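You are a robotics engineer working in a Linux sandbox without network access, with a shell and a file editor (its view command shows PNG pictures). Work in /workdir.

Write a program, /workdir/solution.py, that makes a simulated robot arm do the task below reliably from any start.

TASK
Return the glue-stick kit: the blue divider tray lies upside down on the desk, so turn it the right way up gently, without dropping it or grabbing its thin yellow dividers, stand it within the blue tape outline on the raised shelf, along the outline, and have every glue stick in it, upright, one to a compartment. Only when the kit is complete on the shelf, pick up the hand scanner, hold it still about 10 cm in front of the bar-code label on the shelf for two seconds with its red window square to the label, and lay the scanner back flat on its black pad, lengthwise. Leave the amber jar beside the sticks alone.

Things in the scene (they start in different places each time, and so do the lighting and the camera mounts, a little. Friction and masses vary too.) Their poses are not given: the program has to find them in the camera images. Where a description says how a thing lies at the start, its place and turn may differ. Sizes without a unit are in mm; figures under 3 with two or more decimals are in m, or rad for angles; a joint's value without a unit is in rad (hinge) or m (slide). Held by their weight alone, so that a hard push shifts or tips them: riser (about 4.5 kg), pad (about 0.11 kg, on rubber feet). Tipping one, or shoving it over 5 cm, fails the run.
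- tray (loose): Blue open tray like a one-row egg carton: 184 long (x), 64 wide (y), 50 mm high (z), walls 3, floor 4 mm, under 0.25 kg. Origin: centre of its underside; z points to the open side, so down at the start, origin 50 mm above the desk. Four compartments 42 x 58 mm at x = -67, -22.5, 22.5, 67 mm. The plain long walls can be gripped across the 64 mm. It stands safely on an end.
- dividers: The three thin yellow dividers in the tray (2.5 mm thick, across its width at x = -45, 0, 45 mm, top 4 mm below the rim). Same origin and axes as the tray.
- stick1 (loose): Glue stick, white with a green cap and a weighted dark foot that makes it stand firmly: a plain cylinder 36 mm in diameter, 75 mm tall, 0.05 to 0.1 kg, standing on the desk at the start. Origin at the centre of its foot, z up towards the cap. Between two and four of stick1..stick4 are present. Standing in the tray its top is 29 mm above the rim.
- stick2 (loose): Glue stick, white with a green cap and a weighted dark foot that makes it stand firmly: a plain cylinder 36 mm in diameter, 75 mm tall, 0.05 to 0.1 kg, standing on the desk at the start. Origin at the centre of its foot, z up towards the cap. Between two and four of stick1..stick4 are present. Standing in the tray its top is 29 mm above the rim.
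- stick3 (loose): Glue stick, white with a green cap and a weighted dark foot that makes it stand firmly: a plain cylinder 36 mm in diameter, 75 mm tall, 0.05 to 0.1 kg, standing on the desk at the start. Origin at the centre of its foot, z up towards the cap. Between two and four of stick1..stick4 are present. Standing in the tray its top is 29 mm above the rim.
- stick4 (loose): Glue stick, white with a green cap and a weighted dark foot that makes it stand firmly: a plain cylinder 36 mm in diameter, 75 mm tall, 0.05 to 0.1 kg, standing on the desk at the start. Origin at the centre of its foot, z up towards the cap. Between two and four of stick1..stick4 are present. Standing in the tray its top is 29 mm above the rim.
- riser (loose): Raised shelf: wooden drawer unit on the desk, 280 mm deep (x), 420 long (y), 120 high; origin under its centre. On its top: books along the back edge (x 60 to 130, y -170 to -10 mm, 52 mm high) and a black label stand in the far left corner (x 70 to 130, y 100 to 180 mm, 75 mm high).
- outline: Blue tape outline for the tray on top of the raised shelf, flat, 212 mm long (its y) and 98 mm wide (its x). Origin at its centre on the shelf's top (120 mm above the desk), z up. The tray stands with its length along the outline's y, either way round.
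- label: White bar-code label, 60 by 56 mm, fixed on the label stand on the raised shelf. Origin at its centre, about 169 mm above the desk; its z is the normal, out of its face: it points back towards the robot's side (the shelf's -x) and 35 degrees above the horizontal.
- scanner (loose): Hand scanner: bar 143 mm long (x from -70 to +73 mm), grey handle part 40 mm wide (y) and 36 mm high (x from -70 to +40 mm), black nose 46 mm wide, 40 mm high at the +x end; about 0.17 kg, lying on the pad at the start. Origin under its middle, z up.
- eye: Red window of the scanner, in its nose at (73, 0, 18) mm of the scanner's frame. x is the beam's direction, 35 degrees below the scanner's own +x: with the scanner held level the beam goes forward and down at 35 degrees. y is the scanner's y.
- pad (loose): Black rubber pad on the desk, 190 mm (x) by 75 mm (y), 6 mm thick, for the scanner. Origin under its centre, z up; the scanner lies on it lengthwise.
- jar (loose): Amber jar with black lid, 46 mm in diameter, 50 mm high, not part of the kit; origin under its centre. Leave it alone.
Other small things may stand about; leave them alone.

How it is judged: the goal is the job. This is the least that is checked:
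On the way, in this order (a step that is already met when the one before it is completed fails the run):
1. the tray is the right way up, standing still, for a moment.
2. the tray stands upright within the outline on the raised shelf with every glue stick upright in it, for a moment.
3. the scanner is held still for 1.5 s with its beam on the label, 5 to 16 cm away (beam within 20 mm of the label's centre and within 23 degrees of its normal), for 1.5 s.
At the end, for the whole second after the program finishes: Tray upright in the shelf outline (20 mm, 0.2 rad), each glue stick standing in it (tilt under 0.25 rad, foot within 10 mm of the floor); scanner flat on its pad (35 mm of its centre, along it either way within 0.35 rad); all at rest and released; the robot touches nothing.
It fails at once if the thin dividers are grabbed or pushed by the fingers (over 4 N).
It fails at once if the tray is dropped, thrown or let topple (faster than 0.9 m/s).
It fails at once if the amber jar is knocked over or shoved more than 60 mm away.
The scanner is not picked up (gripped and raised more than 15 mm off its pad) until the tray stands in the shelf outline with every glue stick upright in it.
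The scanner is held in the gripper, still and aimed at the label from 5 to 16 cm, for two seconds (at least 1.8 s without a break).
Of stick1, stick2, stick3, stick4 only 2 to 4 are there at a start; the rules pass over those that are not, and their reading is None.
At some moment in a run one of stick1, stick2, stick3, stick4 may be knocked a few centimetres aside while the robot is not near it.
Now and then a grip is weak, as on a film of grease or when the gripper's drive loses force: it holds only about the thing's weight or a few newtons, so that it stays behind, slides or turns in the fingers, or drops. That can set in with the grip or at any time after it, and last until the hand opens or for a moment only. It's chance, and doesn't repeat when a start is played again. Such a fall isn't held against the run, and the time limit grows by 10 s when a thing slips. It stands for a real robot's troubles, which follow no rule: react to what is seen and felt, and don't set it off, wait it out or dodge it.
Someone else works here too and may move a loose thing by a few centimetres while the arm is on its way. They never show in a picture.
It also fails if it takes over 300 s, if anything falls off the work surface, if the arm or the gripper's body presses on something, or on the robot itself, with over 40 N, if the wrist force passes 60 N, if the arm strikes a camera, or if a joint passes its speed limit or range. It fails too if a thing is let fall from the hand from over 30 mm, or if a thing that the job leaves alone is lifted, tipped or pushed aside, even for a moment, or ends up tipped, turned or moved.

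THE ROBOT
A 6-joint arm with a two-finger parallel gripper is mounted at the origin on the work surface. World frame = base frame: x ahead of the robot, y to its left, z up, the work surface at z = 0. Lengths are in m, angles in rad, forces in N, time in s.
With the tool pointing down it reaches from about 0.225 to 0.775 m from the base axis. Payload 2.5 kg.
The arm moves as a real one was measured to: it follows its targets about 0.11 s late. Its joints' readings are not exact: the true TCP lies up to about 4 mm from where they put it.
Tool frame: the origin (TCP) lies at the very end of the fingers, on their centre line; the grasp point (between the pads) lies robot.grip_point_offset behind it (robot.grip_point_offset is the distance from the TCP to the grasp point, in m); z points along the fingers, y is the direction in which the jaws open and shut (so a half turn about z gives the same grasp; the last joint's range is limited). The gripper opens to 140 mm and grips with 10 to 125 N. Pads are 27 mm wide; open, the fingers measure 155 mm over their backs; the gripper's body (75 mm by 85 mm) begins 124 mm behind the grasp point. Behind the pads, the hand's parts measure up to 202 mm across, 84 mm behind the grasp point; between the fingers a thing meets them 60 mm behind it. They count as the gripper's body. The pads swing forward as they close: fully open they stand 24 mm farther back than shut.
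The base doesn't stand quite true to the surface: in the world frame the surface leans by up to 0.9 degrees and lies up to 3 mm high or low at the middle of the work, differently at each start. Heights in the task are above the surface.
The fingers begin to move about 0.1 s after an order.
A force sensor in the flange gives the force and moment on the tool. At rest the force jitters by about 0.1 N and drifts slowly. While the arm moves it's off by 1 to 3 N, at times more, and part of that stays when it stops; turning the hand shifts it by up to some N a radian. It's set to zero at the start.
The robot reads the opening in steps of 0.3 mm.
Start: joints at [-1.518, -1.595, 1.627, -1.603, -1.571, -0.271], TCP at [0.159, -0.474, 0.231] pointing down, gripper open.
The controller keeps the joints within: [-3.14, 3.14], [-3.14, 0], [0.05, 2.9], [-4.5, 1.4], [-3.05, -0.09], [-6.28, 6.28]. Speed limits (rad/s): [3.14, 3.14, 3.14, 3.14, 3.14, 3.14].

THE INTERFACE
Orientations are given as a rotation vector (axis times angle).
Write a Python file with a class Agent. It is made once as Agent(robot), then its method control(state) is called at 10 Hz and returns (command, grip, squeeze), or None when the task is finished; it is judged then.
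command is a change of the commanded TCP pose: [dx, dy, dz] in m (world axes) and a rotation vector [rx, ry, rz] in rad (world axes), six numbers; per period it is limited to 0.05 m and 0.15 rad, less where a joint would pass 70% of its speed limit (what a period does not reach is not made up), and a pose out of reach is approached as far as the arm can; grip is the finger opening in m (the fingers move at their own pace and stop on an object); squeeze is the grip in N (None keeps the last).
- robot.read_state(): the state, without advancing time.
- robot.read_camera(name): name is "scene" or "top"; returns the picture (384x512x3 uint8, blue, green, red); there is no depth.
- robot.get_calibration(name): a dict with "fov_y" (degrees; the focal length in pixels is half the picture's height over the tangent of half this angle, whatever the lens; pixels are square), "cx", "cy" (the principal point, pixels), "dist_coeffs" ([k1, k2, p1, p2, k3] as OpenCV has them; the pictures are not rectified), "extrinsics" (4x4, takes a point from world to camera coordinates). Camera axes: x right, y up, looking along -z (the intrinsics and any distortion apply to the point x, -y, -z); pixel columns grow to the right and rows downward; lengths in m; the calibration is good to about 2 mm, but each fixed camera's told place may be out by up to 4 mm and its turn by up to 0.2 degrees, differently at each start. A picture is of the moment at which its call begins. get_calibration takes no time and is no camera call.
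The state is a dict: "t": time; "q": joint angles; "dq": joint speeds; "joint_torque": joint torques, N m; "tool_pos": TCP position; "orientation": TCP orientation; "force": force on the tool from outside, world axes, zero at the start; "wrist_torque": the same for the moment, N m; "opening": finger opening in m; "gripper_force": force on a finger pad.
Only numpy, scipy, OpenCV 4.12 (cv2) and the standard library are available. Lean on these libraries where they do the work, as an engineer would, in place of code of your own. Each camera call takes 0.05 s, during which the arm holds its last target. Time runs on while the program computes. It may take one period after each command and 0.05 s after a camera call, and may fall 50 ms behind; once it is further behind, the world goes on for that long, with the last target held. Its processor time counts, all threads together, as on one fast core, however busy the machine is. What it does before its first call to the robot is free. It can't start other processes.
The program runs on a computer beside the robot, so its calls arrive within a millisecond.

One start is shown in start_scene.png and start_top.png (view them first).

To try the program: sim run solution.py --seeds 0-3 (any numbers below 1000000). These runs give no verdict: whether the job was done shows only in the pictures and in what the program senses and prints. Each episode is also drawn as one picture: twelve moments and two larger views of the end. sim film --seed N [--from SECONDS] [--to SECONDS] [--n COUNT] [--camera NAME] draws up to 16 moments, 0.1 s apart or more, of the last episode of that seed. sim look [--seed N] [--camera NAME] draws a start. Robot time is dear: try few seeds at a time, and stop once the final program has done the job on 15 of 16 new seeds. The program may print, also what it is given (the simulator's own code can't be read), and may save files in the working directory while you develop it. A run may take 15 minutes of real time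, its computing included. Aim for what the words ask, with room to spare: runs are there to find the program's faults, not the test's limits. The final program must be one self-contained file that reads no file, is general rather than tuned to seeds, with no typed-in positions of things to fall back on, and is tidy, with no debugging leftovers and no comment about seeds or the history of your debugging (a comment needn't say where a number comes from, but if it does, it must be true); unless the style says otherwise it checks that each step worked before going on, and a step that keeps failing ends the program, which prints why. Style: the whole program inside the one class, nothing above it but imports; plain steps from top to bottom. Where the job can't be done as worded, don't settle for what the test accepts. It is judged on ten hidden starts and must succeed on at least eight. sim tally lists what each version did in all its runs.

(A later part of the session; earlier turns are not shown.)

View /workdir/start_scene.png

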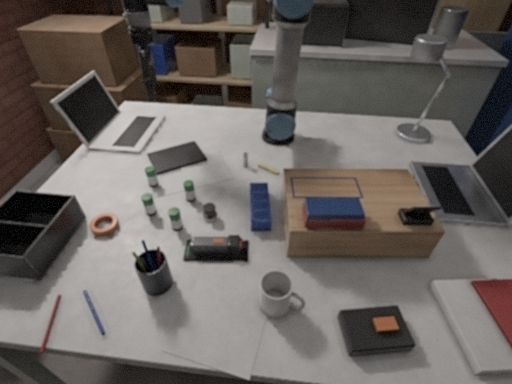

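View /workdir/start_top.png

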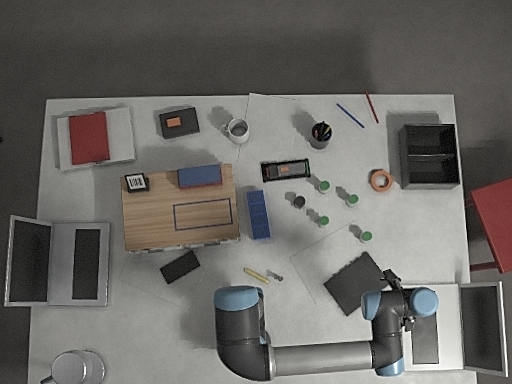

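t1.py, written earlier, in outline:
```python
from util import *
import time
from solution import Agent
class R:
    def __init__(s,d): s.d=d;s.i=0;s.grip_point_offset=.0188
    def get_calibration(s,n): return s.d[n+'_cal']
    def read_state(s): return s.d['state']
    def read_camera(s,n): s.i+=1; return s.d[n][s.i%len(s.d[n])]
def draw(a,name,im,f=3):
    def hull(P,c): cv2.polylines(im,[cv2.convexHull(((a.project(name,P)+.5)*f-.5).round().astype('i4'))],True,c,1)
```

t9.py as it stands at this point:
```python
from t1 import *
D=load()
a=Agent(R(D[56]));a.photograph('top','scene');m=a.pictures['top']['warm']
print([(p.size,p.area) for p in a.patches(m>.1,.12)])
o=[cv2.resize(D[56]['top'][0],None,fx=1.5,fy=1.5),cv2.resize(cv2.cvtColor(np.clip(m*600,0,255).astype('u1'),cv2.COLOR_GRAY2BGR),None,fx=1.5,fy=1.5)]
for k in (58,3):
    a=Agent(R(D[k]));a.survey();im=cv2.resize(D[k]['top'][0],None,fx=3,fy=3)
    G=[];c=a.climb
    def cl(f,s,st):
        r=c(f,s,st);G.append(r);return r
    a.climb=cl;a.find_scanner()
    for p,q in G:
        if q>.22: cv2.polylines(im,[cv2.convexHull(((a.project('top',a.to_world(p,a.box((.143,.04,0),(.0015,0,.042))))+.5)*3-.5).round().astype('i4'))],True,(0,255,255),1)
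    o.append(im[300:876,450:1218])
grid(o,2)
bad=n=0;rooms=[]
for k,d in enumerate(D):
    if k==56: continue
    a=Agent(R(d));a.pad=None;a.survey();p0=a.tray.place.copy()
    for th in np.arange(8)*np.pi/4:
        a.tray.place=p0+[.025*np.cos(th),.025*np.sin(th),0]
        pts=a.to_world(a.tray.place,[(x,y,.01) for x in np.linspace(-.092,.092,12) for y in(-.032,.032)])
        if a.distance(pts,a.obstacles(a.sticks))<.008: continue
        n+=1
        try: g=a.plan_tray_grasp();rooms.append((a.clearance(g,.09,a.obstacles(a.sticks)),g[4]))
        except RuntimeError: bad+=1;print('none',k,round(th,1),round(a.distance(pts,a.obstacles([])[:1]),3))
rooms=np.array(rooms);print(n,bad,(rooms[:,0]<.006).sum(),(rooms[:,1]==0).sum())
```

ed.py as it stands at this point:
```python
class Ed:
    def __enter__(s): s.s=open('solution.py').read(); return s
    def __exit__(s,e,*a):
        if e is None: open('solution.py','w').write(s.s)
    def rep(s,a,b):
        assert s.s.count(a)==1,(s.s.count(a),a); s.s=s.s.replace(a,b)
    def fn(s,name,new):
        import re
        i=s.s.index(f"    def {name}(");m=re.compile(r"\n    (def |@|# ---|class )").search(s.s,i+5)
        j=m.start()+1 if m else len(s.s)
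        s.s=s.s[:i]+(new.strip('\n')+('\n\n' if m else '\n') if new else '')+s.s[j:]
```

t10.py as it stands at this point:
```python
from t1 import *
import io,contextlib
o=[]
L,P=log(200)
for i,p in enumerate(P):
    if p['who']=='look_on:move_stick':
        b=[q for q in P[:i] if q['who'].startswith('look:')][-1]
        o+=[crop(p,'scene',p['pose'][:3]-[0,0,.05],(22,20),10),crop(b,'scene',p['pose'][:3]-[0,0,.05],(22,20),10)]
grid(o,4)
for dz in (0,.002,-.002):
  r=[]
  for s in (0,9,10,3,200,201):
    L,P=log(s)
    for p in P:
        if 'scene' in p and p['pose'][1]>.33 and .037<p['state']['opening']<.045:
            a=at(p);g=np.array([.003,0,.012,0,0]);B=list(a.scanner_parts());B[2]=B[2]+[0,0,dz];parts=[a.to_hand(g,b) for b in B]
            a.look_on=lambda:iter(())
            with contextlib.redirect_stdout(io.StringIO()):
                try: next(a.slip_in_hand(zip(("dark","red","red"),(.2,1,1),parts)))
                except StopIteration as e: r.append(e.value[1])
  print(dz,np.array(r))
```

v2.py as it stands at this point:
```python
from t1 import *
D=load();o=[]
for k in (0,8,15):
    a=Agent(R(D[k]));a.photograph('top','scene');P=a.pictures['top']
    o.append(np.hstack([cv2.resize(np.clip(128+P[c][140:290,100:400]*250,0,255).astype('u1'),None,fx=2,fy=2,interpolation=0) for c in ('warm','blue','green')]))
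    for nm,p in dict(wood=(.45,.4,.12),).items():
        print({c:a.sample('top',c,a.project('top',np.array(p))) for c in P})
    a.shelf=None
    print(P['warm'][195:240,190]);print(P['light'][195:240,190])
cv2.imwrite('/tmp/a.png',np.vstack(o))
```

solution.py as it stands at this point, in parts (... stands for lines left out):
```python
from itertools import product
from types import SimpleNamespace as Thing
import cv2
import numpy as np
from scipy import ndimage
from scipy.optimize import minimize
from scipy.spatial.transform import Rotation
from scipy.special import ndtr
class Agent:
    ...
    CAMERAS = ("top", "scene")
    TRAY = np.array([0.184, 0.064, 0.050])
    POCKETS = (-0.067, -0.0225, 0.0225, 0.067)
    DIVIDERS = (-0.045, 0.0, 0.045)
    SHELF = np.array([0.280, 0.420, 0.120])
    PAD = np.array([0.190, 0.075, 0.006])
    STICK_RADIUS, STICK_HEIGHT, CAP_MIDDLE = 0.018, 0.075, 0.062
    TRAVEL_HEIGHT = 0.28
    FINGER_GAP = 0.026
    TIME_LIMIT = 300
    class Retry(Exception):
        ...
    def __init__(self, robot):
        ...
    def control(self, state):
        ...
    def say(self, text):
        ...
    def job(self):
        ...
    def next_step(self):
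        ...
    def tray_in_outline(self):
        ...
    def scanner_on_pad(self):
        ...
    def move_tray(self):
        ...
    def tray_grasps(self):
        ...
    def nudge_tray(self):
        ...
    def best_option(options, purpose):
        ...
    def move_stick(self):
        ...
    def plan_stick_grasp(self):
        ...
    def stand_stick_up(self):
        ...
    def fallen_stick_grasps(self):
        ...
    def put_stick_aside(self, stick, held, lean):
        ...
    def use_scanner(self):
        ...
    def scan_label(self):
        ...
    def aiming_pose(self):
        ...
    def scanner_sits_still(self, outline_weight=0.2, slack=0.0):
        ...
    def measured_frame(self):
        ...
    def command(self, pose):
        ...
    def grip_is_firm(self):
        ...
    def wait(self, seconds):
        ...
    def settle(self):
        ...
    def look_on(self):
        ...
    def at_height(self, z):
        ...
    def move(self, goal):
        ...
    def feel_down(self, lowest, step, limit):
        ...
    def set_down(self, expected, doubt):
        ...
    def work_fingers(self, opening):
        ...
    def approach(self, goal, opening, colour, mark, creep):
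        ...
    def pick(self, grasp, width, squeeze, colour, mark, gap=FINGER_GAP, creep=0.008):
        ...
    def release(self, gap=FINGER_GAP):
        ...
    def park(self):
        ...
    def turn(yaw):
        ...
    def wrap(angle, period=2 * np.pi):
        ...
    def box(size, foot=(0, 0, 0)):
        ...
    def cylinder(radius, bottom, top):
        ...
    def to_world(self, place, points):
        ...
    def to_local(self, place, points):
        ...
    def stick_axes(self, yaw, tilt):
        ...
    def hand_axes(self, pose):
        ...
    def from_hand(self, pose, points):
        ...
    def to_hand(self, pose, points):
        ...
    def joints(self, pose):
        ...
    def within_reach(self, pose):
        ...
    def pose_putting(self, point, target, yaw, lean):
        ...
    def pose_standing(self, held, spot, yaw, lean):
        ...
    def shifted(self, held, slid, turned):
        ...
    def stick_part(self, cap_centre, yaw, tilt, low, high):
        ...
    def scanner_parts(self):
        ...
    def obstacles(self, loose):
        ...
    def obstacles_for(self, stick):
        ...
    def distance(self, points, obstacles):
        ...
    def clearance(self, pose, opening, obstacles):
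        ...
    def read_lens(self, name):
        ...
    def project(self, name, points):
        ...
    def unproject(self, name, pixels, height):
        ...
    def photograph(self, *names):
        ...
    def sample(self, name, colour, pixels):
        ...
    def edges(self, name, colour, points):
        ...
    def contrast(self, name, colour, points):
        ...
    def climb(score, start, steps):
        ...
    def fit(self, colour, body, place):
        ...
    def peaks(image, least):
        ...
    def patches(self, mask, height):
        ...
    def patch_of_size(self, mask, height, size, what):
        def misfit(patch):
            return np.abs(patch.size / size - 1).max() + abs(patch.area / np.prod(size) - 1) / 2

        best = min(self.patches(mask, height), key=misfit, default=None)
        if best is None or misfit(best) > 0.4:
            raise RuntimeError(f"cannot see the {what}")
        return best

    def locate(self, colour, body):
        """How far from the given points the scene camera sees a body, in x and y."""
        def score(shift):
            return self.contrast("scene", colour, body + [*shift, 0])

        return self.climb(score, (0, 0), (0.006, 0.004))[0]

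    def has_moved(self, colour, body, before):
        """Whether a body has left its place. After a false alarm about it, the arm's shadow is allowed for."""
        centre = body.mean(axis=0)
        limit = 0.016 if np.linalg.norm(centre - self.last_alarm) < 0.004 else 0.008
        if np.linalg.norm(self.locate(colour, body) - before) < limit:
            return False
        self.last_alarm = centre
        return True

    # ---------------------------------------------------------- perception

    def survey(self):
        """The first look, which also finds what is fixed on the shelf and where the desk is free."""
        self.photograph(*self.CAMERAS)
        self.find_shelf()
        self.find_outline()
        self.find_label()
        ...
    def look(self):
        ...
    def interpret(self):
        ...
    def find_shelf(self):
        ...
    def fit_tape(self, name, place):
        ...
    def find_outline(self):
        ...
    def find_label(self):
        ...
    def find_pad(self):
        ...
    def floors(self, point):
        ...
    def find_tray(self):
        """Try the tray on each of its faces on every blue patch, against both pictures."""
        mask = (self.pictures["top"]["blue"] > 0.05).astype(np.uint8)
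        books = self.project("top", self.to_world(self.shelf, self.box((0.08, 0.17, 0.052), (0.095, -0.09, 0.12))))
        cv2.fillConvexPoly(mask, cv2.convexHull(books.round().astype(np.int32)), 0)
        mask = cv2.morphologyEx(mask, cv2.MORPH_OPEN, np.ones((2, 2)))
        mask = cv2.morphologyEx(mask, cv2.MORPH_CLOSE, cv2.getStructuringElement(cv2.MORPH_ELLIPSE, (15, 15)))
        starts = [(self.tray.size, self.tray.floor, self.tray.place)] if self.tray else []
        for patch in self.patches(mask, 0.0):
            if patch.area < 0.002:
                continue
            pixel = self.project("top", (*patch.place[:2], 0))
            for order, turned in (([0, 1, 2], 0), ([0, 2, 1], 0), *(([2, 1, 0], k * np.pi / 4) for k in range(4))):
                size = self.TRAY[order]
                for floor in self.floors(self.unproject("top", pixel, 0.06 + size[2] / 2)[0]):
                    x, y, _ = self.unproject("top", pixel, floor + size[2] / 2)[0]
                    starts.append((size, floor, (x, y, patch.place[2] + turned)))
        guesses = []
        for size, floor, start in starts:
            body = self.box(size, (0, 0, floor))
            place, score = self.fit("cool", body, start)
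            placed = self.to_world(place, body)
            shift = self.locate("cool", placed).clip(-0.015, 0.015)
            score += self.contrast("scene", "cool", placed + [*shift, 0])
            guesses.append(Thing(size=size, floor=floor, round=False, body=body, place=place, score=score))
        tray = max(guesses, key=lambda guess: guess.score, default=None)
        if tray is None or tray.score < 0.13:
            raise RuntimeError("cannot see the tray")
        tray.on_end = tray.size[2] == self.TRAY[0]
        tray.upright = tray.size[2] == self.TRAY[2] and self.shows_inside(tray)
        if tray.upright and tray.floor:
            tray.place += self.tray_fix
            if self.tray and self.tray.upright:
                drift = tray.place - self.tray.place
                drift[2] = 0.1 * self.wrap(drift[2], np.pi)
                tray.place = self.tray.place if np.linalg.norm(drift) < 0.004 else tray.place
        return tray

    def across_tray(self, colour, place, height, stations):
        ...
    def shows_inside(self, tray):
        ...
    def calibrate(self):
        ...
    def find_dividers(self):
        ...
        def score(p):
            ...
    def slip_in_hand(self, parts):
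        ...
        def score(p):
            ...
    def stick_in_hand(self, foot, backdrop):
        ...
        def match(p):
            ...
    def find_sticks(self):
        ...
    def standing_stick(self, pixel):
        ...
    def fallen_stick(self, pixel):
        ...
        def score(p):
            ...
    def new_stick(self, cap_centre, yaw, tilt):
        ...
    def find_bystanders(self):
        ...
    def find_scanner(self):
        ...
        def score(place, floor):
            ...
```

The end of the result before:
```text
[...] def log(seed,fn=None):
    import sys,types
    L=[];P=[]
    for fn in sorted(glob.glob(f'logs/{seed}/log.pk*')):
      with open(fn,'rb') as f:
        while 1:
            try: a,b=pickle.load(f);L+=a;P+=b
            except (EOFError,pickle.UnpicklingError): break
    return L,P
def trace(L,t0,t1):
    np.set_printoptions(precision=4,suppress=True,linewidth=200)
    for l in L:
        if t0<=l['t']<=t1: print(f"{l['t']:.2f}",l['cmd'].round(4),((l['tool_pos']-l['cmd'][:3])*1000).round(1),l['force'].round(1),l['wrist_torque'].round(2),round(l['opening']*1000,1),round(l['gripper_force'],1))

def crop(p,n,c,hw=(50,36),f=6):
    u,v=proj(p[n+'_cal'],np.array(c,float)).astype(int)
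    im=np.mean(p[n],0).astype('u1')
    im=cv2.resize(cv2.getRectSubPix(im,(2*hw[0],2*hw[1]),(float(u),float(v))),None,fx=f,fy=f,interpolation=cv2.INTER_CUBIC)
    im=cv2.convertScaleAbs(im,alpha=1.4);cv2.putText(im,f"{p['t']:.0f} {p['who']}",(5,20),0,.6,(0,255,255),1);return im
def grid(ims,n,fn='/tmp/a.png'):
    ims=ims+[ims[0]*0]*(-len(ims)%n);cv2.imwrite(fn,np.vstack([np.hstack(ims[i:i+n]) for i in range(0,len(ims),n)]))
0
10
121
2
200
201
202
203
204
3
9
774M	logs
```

```bash
cd /workdir && cat > t9.py <<'EOF'
from t1 import *
for seed in (121,200,201,202,203,204,3,9,10):
    L,P=log(seed);base=None
    for p in P:
        if 'top' in p and 'scene' in p: base=p;continue
        w=p['who']
        if not(w.endswith('approach') or w.endswith('pick') or w.endswith('move_stick')) or p['know']['tray'] is None: continue
        a=at(p);q=dict(base,know=p['know'],centres=p['centres']);b=at(q)
        tray=("cool",a.to_world(a.tray.place,a.tray.body))
        marks=[tray]
        if not w.endswith('move_stick'):
            marks+=[("green",s.cap) for s in a.sticks if s.pocket is None]
            try:
                sc=b.find_scanner();marks.append(("red",a.to_world(sc.place,a.scanner_parts()[1])+[0,0,sc.floor]))
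            except RuntimeError: pass
        c,m=min(marks,key=lambda k:np.linalg.norm(k[1].mean(0)[:2]-p['pose'][:2]))
        s0,s1=b.locate(c,m),a.locate(c,m)
        c0,c1=b.contrast('scene',c,m+[*s0,0]),a.contrast('scene',c,m+[*s0,0])
        print(seed,f"{p['t']:.0f}",w.split(':')[1],c,((s1-s0)*1000).round(),f"{c0:.3f} {c1/c0:.2f}", '<<<' if c1/c0<.6 or np.linalg.norm(s1-s0)>.008 else '')
EOF
python3 t9.py 2>&1 | awk '{ if ($3=="move_stick" && $NF!="<<<") {n++; if(min==""||$NF<min)min=$NF} else print } END{print "move_stick others",n,"min ratio",min}'
```

```text
121 7 approach cool [10. 12.] 0.149 0.50 <<<
121 18 approach cool [-0.  0.] 0.159 0.77 
121 33 approach cool [ 0. -0.] 0.166 0.87 
121 56 approach cool [-0.  0.] 0.157 0.97 
121 82 approach green [-0. -0.] 0.092 1.01 
121 104 approach green [ 0. -0.] 0.102 1.00 
121 127 approach green [-0.  0.] 0.108 1.01 
121 153 approach red [ 0. -0.] 0.144 1.00 
200 6 pick cool [-4. -0.] 0.136 0.58 <<<
200 33 pick cool [-0. -0.] 0.141 0.93 
200 58 pick green [-0. -0.] 0.086 1.00 
200 80 pick green [-0. -0.] 0.087 0.95 
200 105 pick red [1. 1.] 0.117 0.82 
201 6 pick cool [0. 0.] 0.155 0.69 
201 31 pick cool [-0.  0.] 0.157 0.95 
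201 56 pick green [-0.  0.] 0.094 1.03 
201 78 pick green [0. 0.] 0.090 1.01 
201 99 pick green [0. 0.] 0.088 1.02 
201 125 pick red [ 0. -0.] 0.119 1.01 
202 6 approach cool [-4. -1.] 0.151 0.65 
202 31 approach cool [-0.  0.] 0.134 0.95 
202 57 approach green [-0. -0.] 0.075 1.00 
202 80 approach green [-0.  0.] 0.079 1.00 
202 102 approach green [-0. -0.] 0.079 1.00 
202 125 approach green [ 0. -0.] 0.078 0.96 
202 150 approach red [0. 0.] 0.133 1.01 
203 6 approach cool [-10.  20.] 0.140 0.35 <<<
203 15 approach cool [-1. -0.] 0.142 0.85 
203 38 approach cool [-1. -1.] 0.112 0.97 
203 62 approach green [-0. -0.] 0.093 1.02 
203 85 approach green [-0. -0.] 0.081 1.00 
203 110 approach green [-2. -1.] 0.078 0.98 
203 136 approach red [1. 1.] 0.129 0.77 
204 7 approach cool [-2.  1.] 0.160 0.77 
204 29 approach cool [-0.  0.] 0.184 1.00 
204 53 approach green [-0.  0.] 0.089 0.99 
204 77 approach green [0. 0.] 0.084 1.00 
204 103 approach red [0. 0.] 0.131 0.99 
3 7 pick cool [-15.  22.] 0.124 0.32 <<<
3 14 pick cool [-5.  2.] 0.126 0.74 
3 37 pick cool [-0. -0.] 0.115 0.97 
3 61 pick green [-0. -0.] 0.096 1.01 
3 77 pick green [ 0. -1.] 0.085 0.95 
3 100 pick green [0. 0.] 0.091 1.01 
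3 124 pick green [0. 0.] 0.090 0.99 
3 145 pick green [-1. -1.] 0.094 1.03 
3 171 pick red [-0.  0.] 0.129 1.00 
9 6 pick cool [-20. -12.] 0.151 0.64 <<<
9 15 pick cool [-0. -1.] 0.147 0.96 
9 37 pick cool [-2. -0.] 0.108 0.81 
9 61 pick red [0. 0.] 0.127 1.03 
9 81 pick red [ 0. -0.] 0.128 0.79 
9 103 pick red [-0.  0.] 0.126 0.98 
10 5 pick cool [-2. -1.] 0.124 0.61 
10 23 pick cool [-0.  0.] 0.159 0.87 
10 46 pick cool [-1.  0.] 0.147 0.91 
10 69 pick cool [ 0. -0.] 0.124 0.95 
10 89 pick green [-1. -1.] 0.060 0.99 
10 104 pick green [4. 1.] 0.065 0.81 
10 129 pick red [1. 4.] 0.115 0.45 <<<
10 146 pick red [ 2. -6.] 0.105 0.36 <<<
move_stick others 59 min ratio 0.90
```

```bash
cd /workdir && cat > e3.py <<'EOF'
from ed import Ed
with Ed() as e:
    e.fn("locate",'''
    def locate(self, colour, body):
        """How far from the given points the scene camera sees a body, in x and y, and how sharply."""
        def score(shift):
            return self.contrast("scene", colour, body + [*shift, 0])

        return self.climb(score, (0, 0), (0.006, 0.004))
''')
    e.fn("has_moved",'''
    def has_moved(self, colour, body, before):
        """Whether a body has left its place. The hand's cover can raise a false alarm, which is not repeated."""
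        centre = body.mean(axis=0)
        if np.linalg.norm(centre - self.last_alarm) < 0.005:
            return False
        shift, sharpness = self.locate(colour, body)
        if np.linalg.norm(shift - before[0]) < 0.008 and sharpness > 0.5 * before[1]:
            return False
        self.last_alarm = centre
        return True
''')
    e.rep('self.locate("cool", placed).clip','self.locate("cool", placed)[0].clip')
EOF
python3 e3.py; grep -n "locate(" solution.py; batch(){ for s in "$@"; do sim run solution.py --seeds $s > final/$s.txt 2>&1 & done; wait; }; batch 317 319 400 401; tail -n 40 final/31[79].txt final/40[01].txt
```

```text
202:        tray_seen = self.locate("cool", corners)
429:        before = self.locate(colour, mark)
687:    def locate(self, colour, body):
699:        shift, sharpness = self.locate(colour, body)
800:            shift = self.locate("cool", placed)[0].clip(-0.015, 0.015)
==> final/317.txt <==
seed 317: ran (163.67 s, 10.37 s of it while the program computed)
  peaks (forces smoothed over 0.04 s; joint_speed as a share of its limit): {'wrist_N': 12.08, 'joint_speed': 0.53}; upsets: ['tray was moved 32 mm at 3.4 s']
  printed:
      0.0 s  move_tray
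      5.3 s  it has been moved
      8.7 s  move_tray
     32.3 s  move_tray
     57.0 s  move_stick
     80.0 s  move_stick
    102.7 s  move_stick
    110.9 s  the grip is weak: setting down and gripping again
    112.7 s  the grip is weak: setting down and gripping again
    129.1 s  use_scanner
    160.5 s  done: 3 sticks in the tray, label scanned, scanner on its pad
seed 317 drawn, picture: /workdir/pics/film_111_317.png
1 run

==> final/319.txt <==
seed 319: ran (169.42 s, 12.27 s of it while the program computed)
  peaks (forces smoothed over 0.04 s; joint_speed as a share of its limit): {'wrist_N': 11.83, 'joint_speed': 0.55}; upsets: ['tray was moved 15 mm at 5.0 s', 'stick1 knocked at 25.2 s']
  printed:
      0.0 s  move_tray
      6.2 s  it has been moved
      9.6 s  move_tray
     13.8 s  it has been moved
     17.1 s  move_tray
     40.5 s  move_tray
     64.9 s  move_stick
     87.9 s  move_stick
    111.0 s  move_stick
    133.8 s  use_scanner
    166.0 s  done: 3 sticks in the tray, label scanned, scanner on its pad
seed 319 drawn, picture: /workdir/pics/film_113_319.png
1 run

==> final/400.txt <==
seed 400: ran (146.63 s, 11.33 s of it while the program computed)
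  peaks (forces smoothed over 0.04 s; joint_speed as a share of its limit): {'wrist_N': 13.8, 'joint_speed': 0.53}; upsets: ['stick2 knocked at 59.7 s']
  printed:
      0.0 s  move_tray
     31.7 s  move_tray
     57.0 s  move_stick
     61.6 s  it has been moved
     64.8 s  move_stick
     87.0 s  move_stick
     95.1 s  the grip is weak: setting down and gripping again
    111.0 s  use_scanner
    142.9 s  done: 2 sticks in the tray, label scanned, scanner on its pad
seed 400 drawn, picture: /workdir/pics/film_114_400.png
1 run

==> final/401.txt <==
seed 401: ran (141.76 s, 10.46 s of it while the program computed)
  peaks (forces smoothed over 0.04 s; joint_speed as a share of its limit): {'wrist_N': 9.18, 'joint_speed': 0.53}; upsets: ['tray was moved 19 mm at 5.3 s']
  printed:
      0.0 s  move_tray
      6.3 s  it has been moved
     10.1 s  move_tray
     33.7 s  move_tray
     60.2 s  move_stick
     83.4 s  move_stick
    105.5 s  use_scanner
    138.3 s  done: 2 sticks in the tray, label scanned, scanner on its pad
seed 401 drawn, picture: /workdir/pics/film_112_401.png
1 run
```

```bash
cd /workdir && batch(){ for s in "$@"; do sim run solution.py --seeds $s > final/$s.txt 2>&1 & done; wait; }; batch 402 403 404 405; batch 406 407 408 409; cat final/40[2-9].txt | grep -v "printed:\|1 run"
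```

```text
seed 402: ran (185.39 s, 13.29 s of it while the program computed)
  peaks (forces smoothed over 0.04 s; joint_speed as a share of its limit): {'wrist_N': 15.93, 'joint_speed': 0.53}; upsets: ['tray was moved 20 mm at 4.1 s']
      0.0 s  move_tray
      6.0 s  it has been moved
      9.3 s  move_tray
     32.3 s  move_tray
     56.8 s  move_stick
     80.0 s  move_stick
     87.9 s  the grip is weak: setting down and gripping again
    104.2 s  move_stick
    127.4 s  move_stick
    149.7 s  use_scanner
    181.8 s  done: 4 sticks in the tray, label scanned, scanner on its pad
seed 402 drawn, picture: /workdir/pics/film_115_402.png
seed 403: ran (164.6 s, 11.0 s of it while the program computed)
  peaks (forces smoothed over 0.04 s; joint_speed as a share of its limit): {'wrist_N': 12.56, 'joint_speed': 0.5}; upsets: ['tray was moved 28 mm at 4.5 s', 'stick1 knocked at 8.3 s']
      0.0 s  move_tray
      6.3 s  it has been moved
     10.1 s  move_tray
     33.3 s  move_tray
     60.2 s  move_stick
     83.7 s  move_stick
    106.2 s  move_stick
    129.6 s  use_scanner
    161.2 s  done: 3 sticks in the tray, label scanned, scanner on its pad
seed 403 drawn, picture: /workdir/pics/film_118_403.png
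seed 404: ran (144.29 s, 11.09 s of it while the program computed)
  peaks (forces smoothed over 0.04 s; joint_speed as a share of its limit): {'wrist_N': 12.21, 'joint_speed': 0.54}; upsets: ['tray was moved 27 mm at 5.2 s', 'stick1 knocked at 71.1 s']
      0.0 s  move_tray
      6.3 s  it has been moved
      9.8 s  move_tray
     34.0 s  move_tray
     58.9 s  move_stick
     67.1 s  the grip is weak: setting down and gripping again
     68.6 s  the grip is weak: setting down and gripping again
     84.7 s  move_stick
    107.6 s  use_scanner
    140.7 s  done: 2 sticks in the tray, label scanned, scanner on its pad
seed 404 drawn, picture: /workdir/pics/film_117_404.png
seed 405: ran (159.71 s, 10.81 s of it while the program computed)
  peaks (forces smoothed over 0.04 s; joint_speed as a share of its limit): {'wrist_N': 11.87, 'joint_speed': 0.53}; upsets: ['stick4 knocked at 65.3 s']
      0.0 s  move_tray
      5.8 s  it has been moved
      9.2 s  move_tray
     31.9 s  move_tray
     56.3 s  move_stick
     78.8 s  move_stick
    100.8 s  move_stick
    123.2 s  use_scanner
    156.0 s  done: 3 sticks in the tray, label scanned, scanner on its pad
seed 405 drawn, picture: /workdir/pics/film_116_405.png
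seed 406: ran (164.74 s, 12.24 s of it while the program computed)
  peaks (forces smoothed over 0.04 s; joint_speed as a share of its limit): {'wrist_N': 15.1, 'joint_speed': 0.53}; upsets: ['stick4 knocked at 24.7 s']
      0.0 s  move_tray
      6.6 s  it has been moved
     10.5 s  move_tray
     33.6 s  move_tray
     59.2 s  move_stick
     82.3 s  move_stick
    104.4 s  move_stick
    127.4 s  use_scanner
    138.9 s  the grip is weak: setting down and gripping again
    160.9 s  done: 3 sticks in the tray, label scanned, scanner on its pad
seed 406 drawn, picture: /workdir/pics/film_120_406.png
seed 407: ran (130.02 s, 9.57 s of it while the program computed)
  peaks (forces smoothed over 0.04 s; joint_speed as a share of its limit): {'wrist_N': 14.04, 'joint_speed': 0.54}; upsets: ['stick3 knocked at 47.5 s']
      0.0 s  move_tray
     24.5 s  move_tray
     39.2 s  the tray has shifted in the hand
     40.5 s  the tray has shifted in the hand
     48.7 s  move_stick
     71.8 s  move_stick
     94.2 s  use_scanner
    126.7 s  done: 2 sticks in the tray, label scanned, scanner on its pad
seed 407 drawn, picture: /workdir/pics/film_122_407.png
seed 408: ran (161.63 s, 11.53 s of it while the program computed)
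  peaks (forces smoothed over 0.04 s; joint_speed as a share of its limit): {'wrist_N': 13.54, 'joint_speed': 0.52}; upsets: ['tray was moved 26 mm at 4.4 s', 'stick2 knocked at 36.8 s']
      0.0 s  move_tray
      6.6 s  it has been moved
     10.7 s  move_tray
     34.6 s  move_tray
     58.7 s  move_stick
     81.8 s  move_stick
    104.3 s  move_stick
    126.5 s  use_scanner
    158.0 s  done: 3 sticks in the tray, label scanned, scanner on its pad
seed 408 drawn, picture: /workdir/pics/film_119_408.png
seed 409: ran (176.7 s, 11.45 s of it while the program computed)
  peaks (forces smoothed over 0.04 s; joint_speed as a share of its limit): {'wrist_N': 13.29, 'joint_speed': 0.52}
      0.0 s  move_tray
     24.1 s  move_tray
     48.4 s  move_stick
     56.9 s  the grip is weak: setting down and gripping again
     73.0 s  move_stick
     95.7 s  move_stick
    118.4 s  move_stick
    141.0 s  use_scanner
    173.3 s  done: 4 sticks in the tray, label scanned, scanner on its pad
seed 409 drawn, picture: /workdir/pics/film_121_409.png
```

```bash
cd /workdir && batch(){ for s in "$@"; do sim run solution.py --seeds $s > final/$s.txt 2>&1 & done; wait; }; batch 410 411 412; batch 413 414 415; cat final/41[0-5].txt | grep -v "printed:\|1 run"; sim tally solution.py | tail -4
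```

```text
seed 410: ran (131.84 s, 10.49 s of it while the program computed)
  peaks (forces smoothed over 0.04 s; joint_speed as a share of its limit): {'wrist_N': 8.73, 'joint_speed': 0.53}; upsets: ['stick1 knocked at 70.5 s']
      0.0 s  move_tray
     24.6 s  move_tray
     49.3 s  move_stick
     72.4 s  move_stick
     95.5 s  use_scanner
    128.1 s  done: 2 sticks in the tray, label scanned, scanner on its pad
seed 410 drawn, picture: /workdir/pics/film_124_410.png
seed 411: ran (166.82 s, 11.82 s of it while the program computed)
  peaks (forces smoothed over 0.04 s; joint_speed as a share of its limit): {'wrist_N': 14.75, 'joint_speed': 0.53}; upsets: ['tray was moved 29 mm at 5.4 s', 'stick2 knocked at 15.9 s']
      0.0 s  move_tray
      6.4 s  it has been moved
     10.2 s  move_tray
     34.6 s  move_tray
     61.3 s  move_stick
     84.9 s  move_stick
    108.0 s  move_stick
    130.4 s  use_scanner
    163.2 s  done: 3 sticks in the tray, label scanned, scanner on its pad
seed 411 drawn, picture: /workdir/pics/film_125_411.png
seed 412: ran (153.12 s, 10.57 s of it while the program computed)
  peaks (forces smoothed over 0.04 s; joint_speed as a share of its limit): {'wrist_N': 10.62, 'joint_speed': 0.53}; upsets: ['stick4 knocked at 15.1 s']
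      0.0 s  move_tray
     24.9 s  move_tray
     49.4 s  move_stick
     72.6 s  move_stick
     94.9 s  move_stick
    117.4 s  use_scanner
    149.7 s  done: 3 sticks in the tray, label scanned, scanner on its pad
seed 412 drawn, picture: /workdir/pics/film_123_412.png
seed 413: ran (137.96 s, 9.86 s of it while the program computed)
  peaks (forces smoothed over 0.04 s; joint_speed as a share of its limit): {'wrist_N': 13.19, 'joint_speed': 0.52}; upsets: ['tray was moved 29 mm at 5.3 s']
      0.0 s  move_tray
      6.4 s  it has been moved
     10.2 s  move_tray
     32.3 s  move_tray
     56.5 s  move_stick
     79.7 s  move_stick
    102.4 s  use_scanner
    134.7 s  done: 2 sticks in the tray, label scanned, scanner on its pad
seed 413 drawn, picture: /workdir/pics/film_126_413.png
seed 414: ran (131.82 s, 8.87 s of it while the program computed)
  peaks (forces smoothed over 0.04 s; joint_speed as a share of its limit): {'wrist_N': 12.94, 'joint_speed': 0.53}; upsets: ['stick1 knocked at 42.0 s']
      0.0 s  move_tray
     24.7 s  move_tray
     50.9 s  move_stick
     74.4 s  move_stick
     97.3 s  use_scanner
    128.6 s  done: 2 sticks in the tray, label scanned, scanner on its pad
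seed 414 drawn, picture: /workdir/pics/film_128_414.png
seed 415: ran (200.87 s, 15.97 s of it while the program computed)
  peaks (forces smoothed over 0.04 s; joint_speed as a share of its limit): {'wrist_N': 38.37, 'joint_speed': 0.53}; upsets: ['stick4 knocked at 31.0 s']
      0.0 s  move_tray
     24.6 s  move_tray
     51.0 s  move_stick
     74.4 s  move_stick
     97.4 s  move_stick
    119.8 s  use_scanner
    127.7 s  the fingers met something on the way down
    131.3 s  use_scanner
    139.7 s  it has been moved
    146.1 s  use_scanner
    156.7 s  the fingers met something on the way down
    163.0 s  use_scanner
    174.6 s  the grip is weak: setting down and gripping again
    197.3 s  done: 3 sticks in the tray, label scanned, scanner on its pad
seed 415 drawn, picture: /workdir/pics/film_127_415.png
version 21, dev_202.py: 1 runs, on seeds 202; peak wrist force 12 N, highest fall 0 mm, largest shift of a thing to be left alone 0 mm
version 22, solution.py: 8 runs, on seeds 300-307; peak wrist force 15 N, highest fall 5 mm, largest shift of a thing to be left alone 0 mm
version 23, solution.py: 12 runs, on seeds 310-321; peak wrist force 25 N, highest fall 0 mm, largest shift of a thing to be left alone 0 mm
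version 24, solution.py as it stands: 18 runs, on seeds 317,319,400-415; peak wrist force 38 N, highest fall 0 mm, largest shift of a thing to be left alone 5 mm
```

```bash
cd /workdir && sim film --seed 415 --from 120 --to 180 --n 16 --camera scene; sim film --seed 415 --from 119 --to 163 --n 4 --camera top
```

View /workdir/pics/film_127_415.png

```text
picture: /workdir/pics/part_10_415.png
picture: /workdir/pics/part_11_415.png
```

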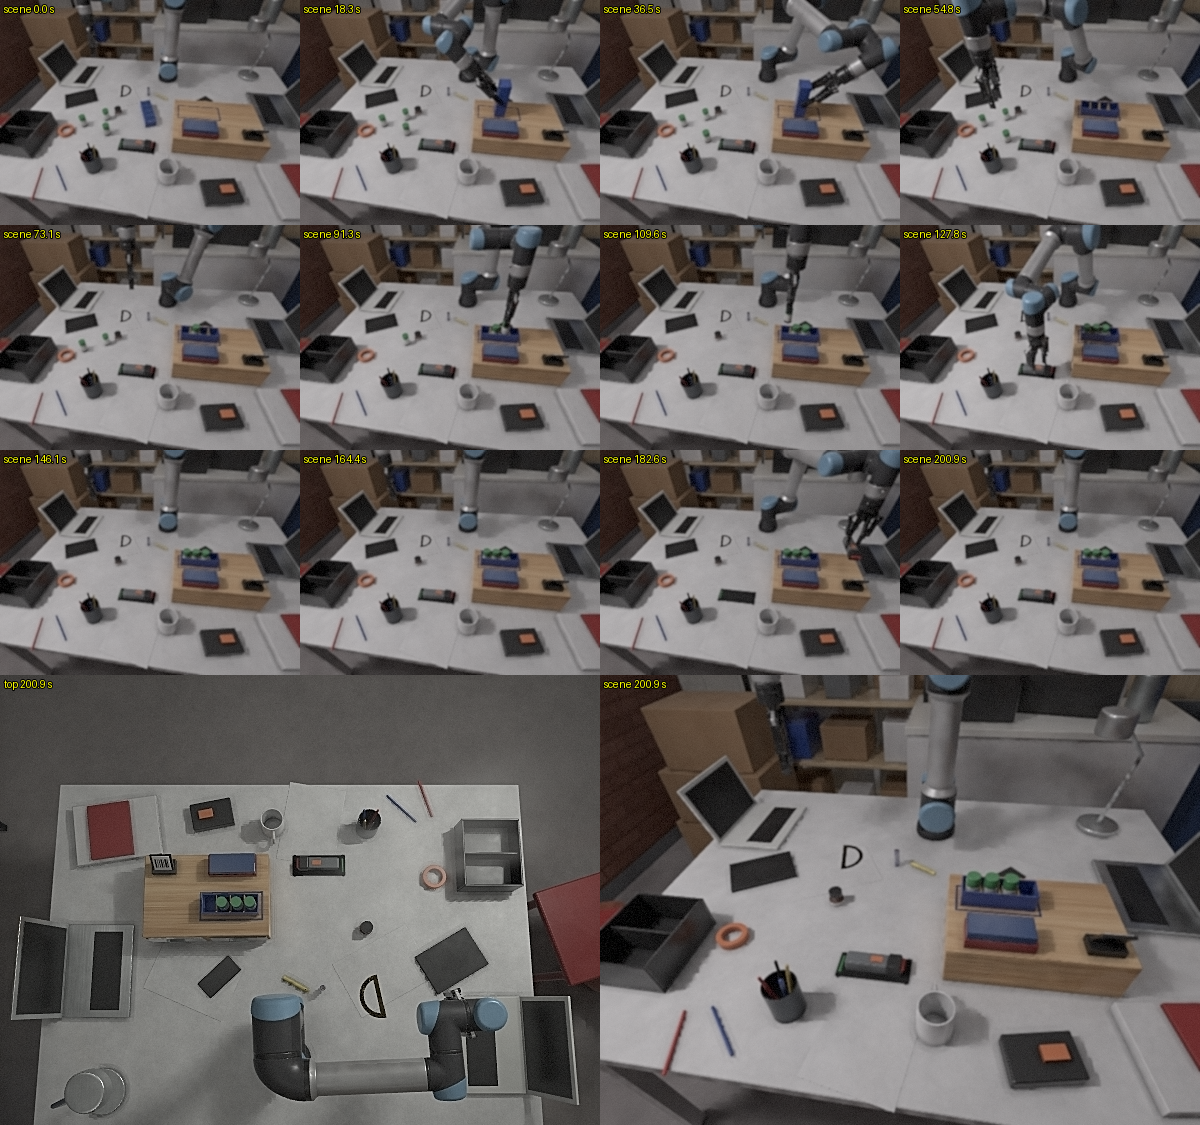

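```bash
cd /workdir && cat probe.py; sim tally --help 2>&1 | head -20; ls data | wc -l; cat t8.py
```

View /workdir/pics/part_10_415.png

```text
import numpy as np, cv2, pickle, time, os
class Agent:
    def __init__(s, robot):
        s.r=robot
    def control(s,state):
        r=s.r
        d={'state':state,'off':r.grip_point_offset}
        for n in ('top','scene'):
            d[n]=[r.read_camera(n) for _ in range(3)]
            d[n+'_cal']=r.get_calibration(n)
        k=len(os.listdir('data'))
        pickle.dump(d,open(f'data/{time.time_ns()}.pk','wb'))
        return None
usage: sim tally [-h] [program]

positional arguments:
  program

options:
  -h, --help  show this help message and exit
72
from t1 import *
o=[]
for k,d in enumerate(load()):
    a=Agent(R(d))
    try:
        t=time.time();a.survey();t=time.time()-t;s=a.find_scanner();g=a.plan_tray_grasp();a.plan_stick_grasp()
    except RuntimeError as e: print(k,'ERR',e,getattr(a,'dbg',0));continue
    D=np.array(sorted(a.dbg)[::-1]);F=[r for r in D[2:] if r[0]>.2 and r[1]>.03][:1]
    print(k,round(t,1),a.tray.size[2],a.tray.upright,round(a.tray.score,2),len(a.sticks),round(min(x.score for x in a.sticks),3),all(x.standing for x in a.sticks),a.outline[:2],a.label[:2],D[0],F,a.to_local(a.pad,[*s.place[:2],0])[:2],g[3:],round(a.clearance(g,.09,a.obstacles(a.sticks)),3))
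    o.append(draw(a,'top',d['top'][0],2)[240:540,220:800])
grid(o[24:48],3,'/tmp/s0.png');grid(o[48:],3,'/tmp/s1.png')
L,P=log(2);a=at(P[-1])
try: print(a.find_scanner())
except RuntimeError as e: print(e)
print(np.array(sorted(a.dbg)[-5:]))
L,P=log(3)
for p in P:
    if p['who']=='look:look' and p['t']>60:
        a=at(p);a.interpret();print([(s.standing,s.pocket,s.cap.mean(0),round(s.tilt,2)) for s in a.sticks],a.next_step().__name__,[(round(o[0],4),o[2][1:]) for o in sorted(a.fallen_stick_grasps(),key=lambda o:o[0])[-1:]])
```

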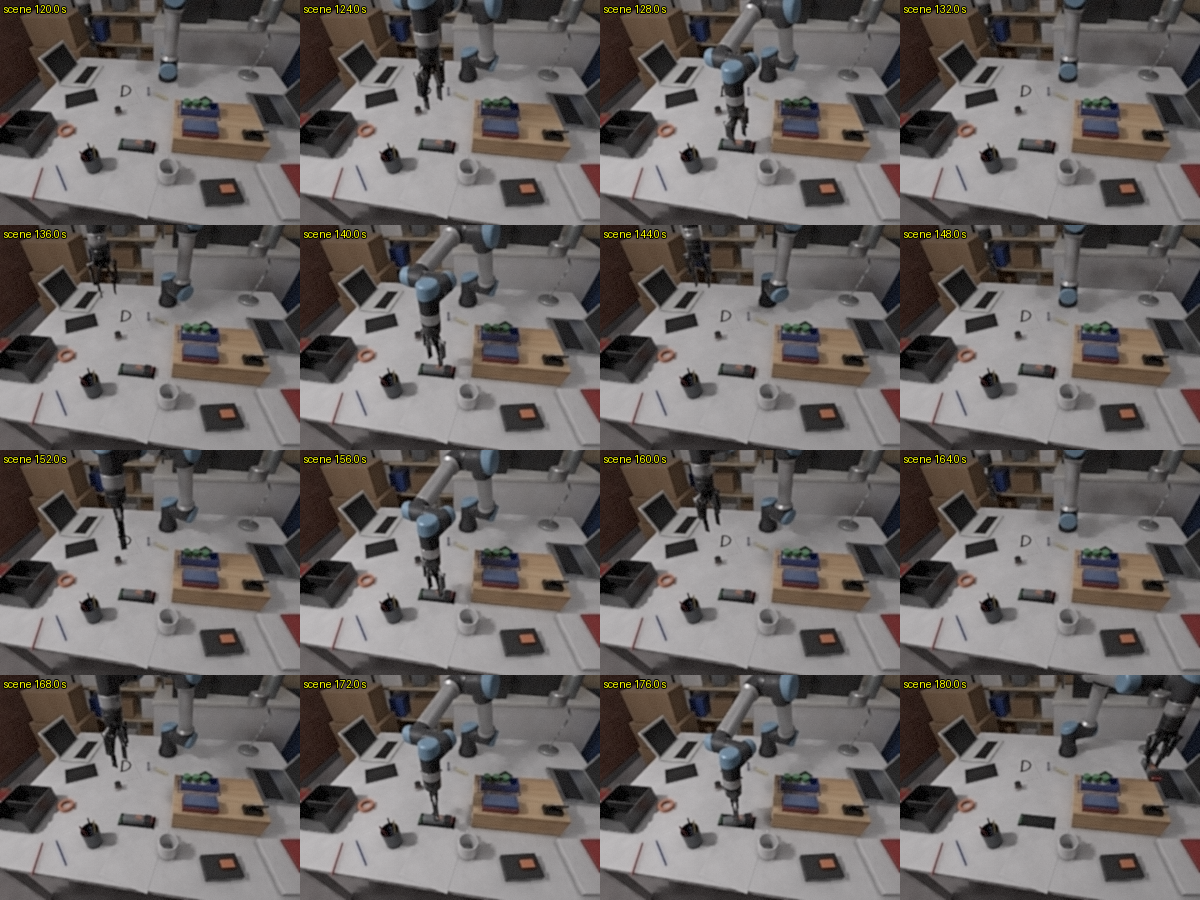

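```bash
cd /workdir && mkdir -p data2 && sed "s/range(3)/range(12)/; s#data/#data2/#" probe.py > probe2.py && sim run probe2.py --seeds 415 | tail -3; cat > t10.py <<'EOF'
from t1 import *
d=load('data2/*.pk')[0]
a=Agent(R(d))
for k in range(4):
    a.photograph('top','scene');a.robot.i+=1;a.find_shelf();s=a.find_scanner();print(s)
_, button, window = a.scanner_parts();handle = a.box((0.11, 0.04, 0), (-0.015, 0, 0.036))
c=a.to_world(s.place,button).mean(0)
for yaw in np.arange(-18,18)*np.pi/18:
    pl=(*(c-a.turn(yaw)[:,0]*.015)[:2],yaw)
    print(round(yaw,2),np.array([w*a.contrast('top',col,a.to_world(pl,p)+[0,0,.006]) for w,col,p in ((2,'red',button),(2,'red',window),(.5,'light',handle),(1,'dark',a.scanner_parts()[0]),(1,'dark',a.box(a.PAD,(0,0,-.006))))]))
d['t']=0;d['who']=''
cv2.imwrite('/tmp/a.png',crop(d,'top',c,f=8))
EOF
python3 t10.py
```

View /tmp/a.png

```text
seed 415: ran (2.5 s)
  peaks (forces smoothed over 0.04 s; joint_speed as a share of its limit): {'wrist_N': 0.03, 'joint_speed': 0.0}
1 run
namespace(place=array([ 0.681, -0.109,  1.539]), floor=np.float64(0.006), score=np.float64(0.38191905559747585))
namespace(place=array([ 0.689, -0.109,  1.888]), floor=np.float64(0.006), score=np.float64(0.31318405561731505))
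namespace(place=array([ 0.689, -0.109,  1.889]), floor=np.float64(0.006), score=np.float64(0.31323130586410614))
namespace(place=array([ 0.681, -0.109,  1.536]), floor=np.float64(0.006), score=np.float64(0.3828343359940424))
-3.14 [ 0.174 -0.002  0.023 -0.013  0.005]
-2.97 [ 0.173 -0.003  0.019 -0.013  0.006]
-2.79 [ 0.173 -0.     0.015 -0.026 -0.001]
-2.62 [ 0.178  0.001  0.033 -0.042  0.008]
-2.44 [ 0.184 -0.     0.009  0.035  0.037]
-2.27 [ 0.192 -0.001  0.035  0.072  0.021]
-2.09 [ 0.202 -0.    -0.003  0.099  0.049]
-1.92 [ 0.211  0.    -0.04   0.081  0.057]
-1.75 [ 0.217 -0.001 -0.054  0.1    0.15 ]
-1.57 [ 0.221 -0.001 -0.04   0.151  0.467]
-1.4 [ 0.222 -0.003 -0.     0.111  0.178]
-1.22 [ 0.219 -0.001 -0.056  0.141  0.078]
-1.05 [ 0.216 -0.    -0.073  0.117  0.033]
-0.87 [ 0.209  0.002 -0.058  0.084  0.029]
-0.7 [ 0.203  0.003 -0.014  0.007  0.019]
-0.52 [ 0.195 -0.    -0.027  0.005 -0.014]
-0.35 [ 0.186  0.001 -0.017 -0.004 -0.008]
-0.17 [ 0.18  -0.001 -0.023 -0.001  0.015]
0.0 [ 0.174 -0.003 -0.04  -0.018 -0.001]
0.17 [ 0.173  0.    -0.018 -0.032  0.012]
0.35 [ 0.173 -0.002 -0.001 -0.031 -0.015]
0.52 [ 0.178 -0.002 -0.025 -0.    -0.014]
0.7 [ 0.184 -0.002 -0.018  0.008  0.032]
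0.87 [ 0.192 -0.006 -0.05   0.054  0.128]
1.05 [ 0.202  0.006 -0.047  0.091  0.104]
1.22 [ 0.211  0.027 -0.012  0.103  0.143]
1.4 [0.217 0.06  0.053 0.058 0.288]
1.57 [0.221 0.086 0.069 0.059 0.7  ]
1.75 [ 0.222  0.064  0.03  -0.035  0.302]
1.92 [0.219 0.041 0.01  0.013 0.156]
2.09 [ 0.216  0.006 -0.002  0.038  0.093]
2.27 [ 0.209 -0.007  0.017  0.035  0.03 ]
2.44 [ 0.203 -0.003 -0.    -0.016  0.037]
2.62 [ 0.195 -0.002  0.023 -0.011 -0.012]
2.79 [ 0.186  0.001  0.01  -0.019 -0.006]
2.97 [ 0.18  -0.001  0.009  0.001  0.008]
```

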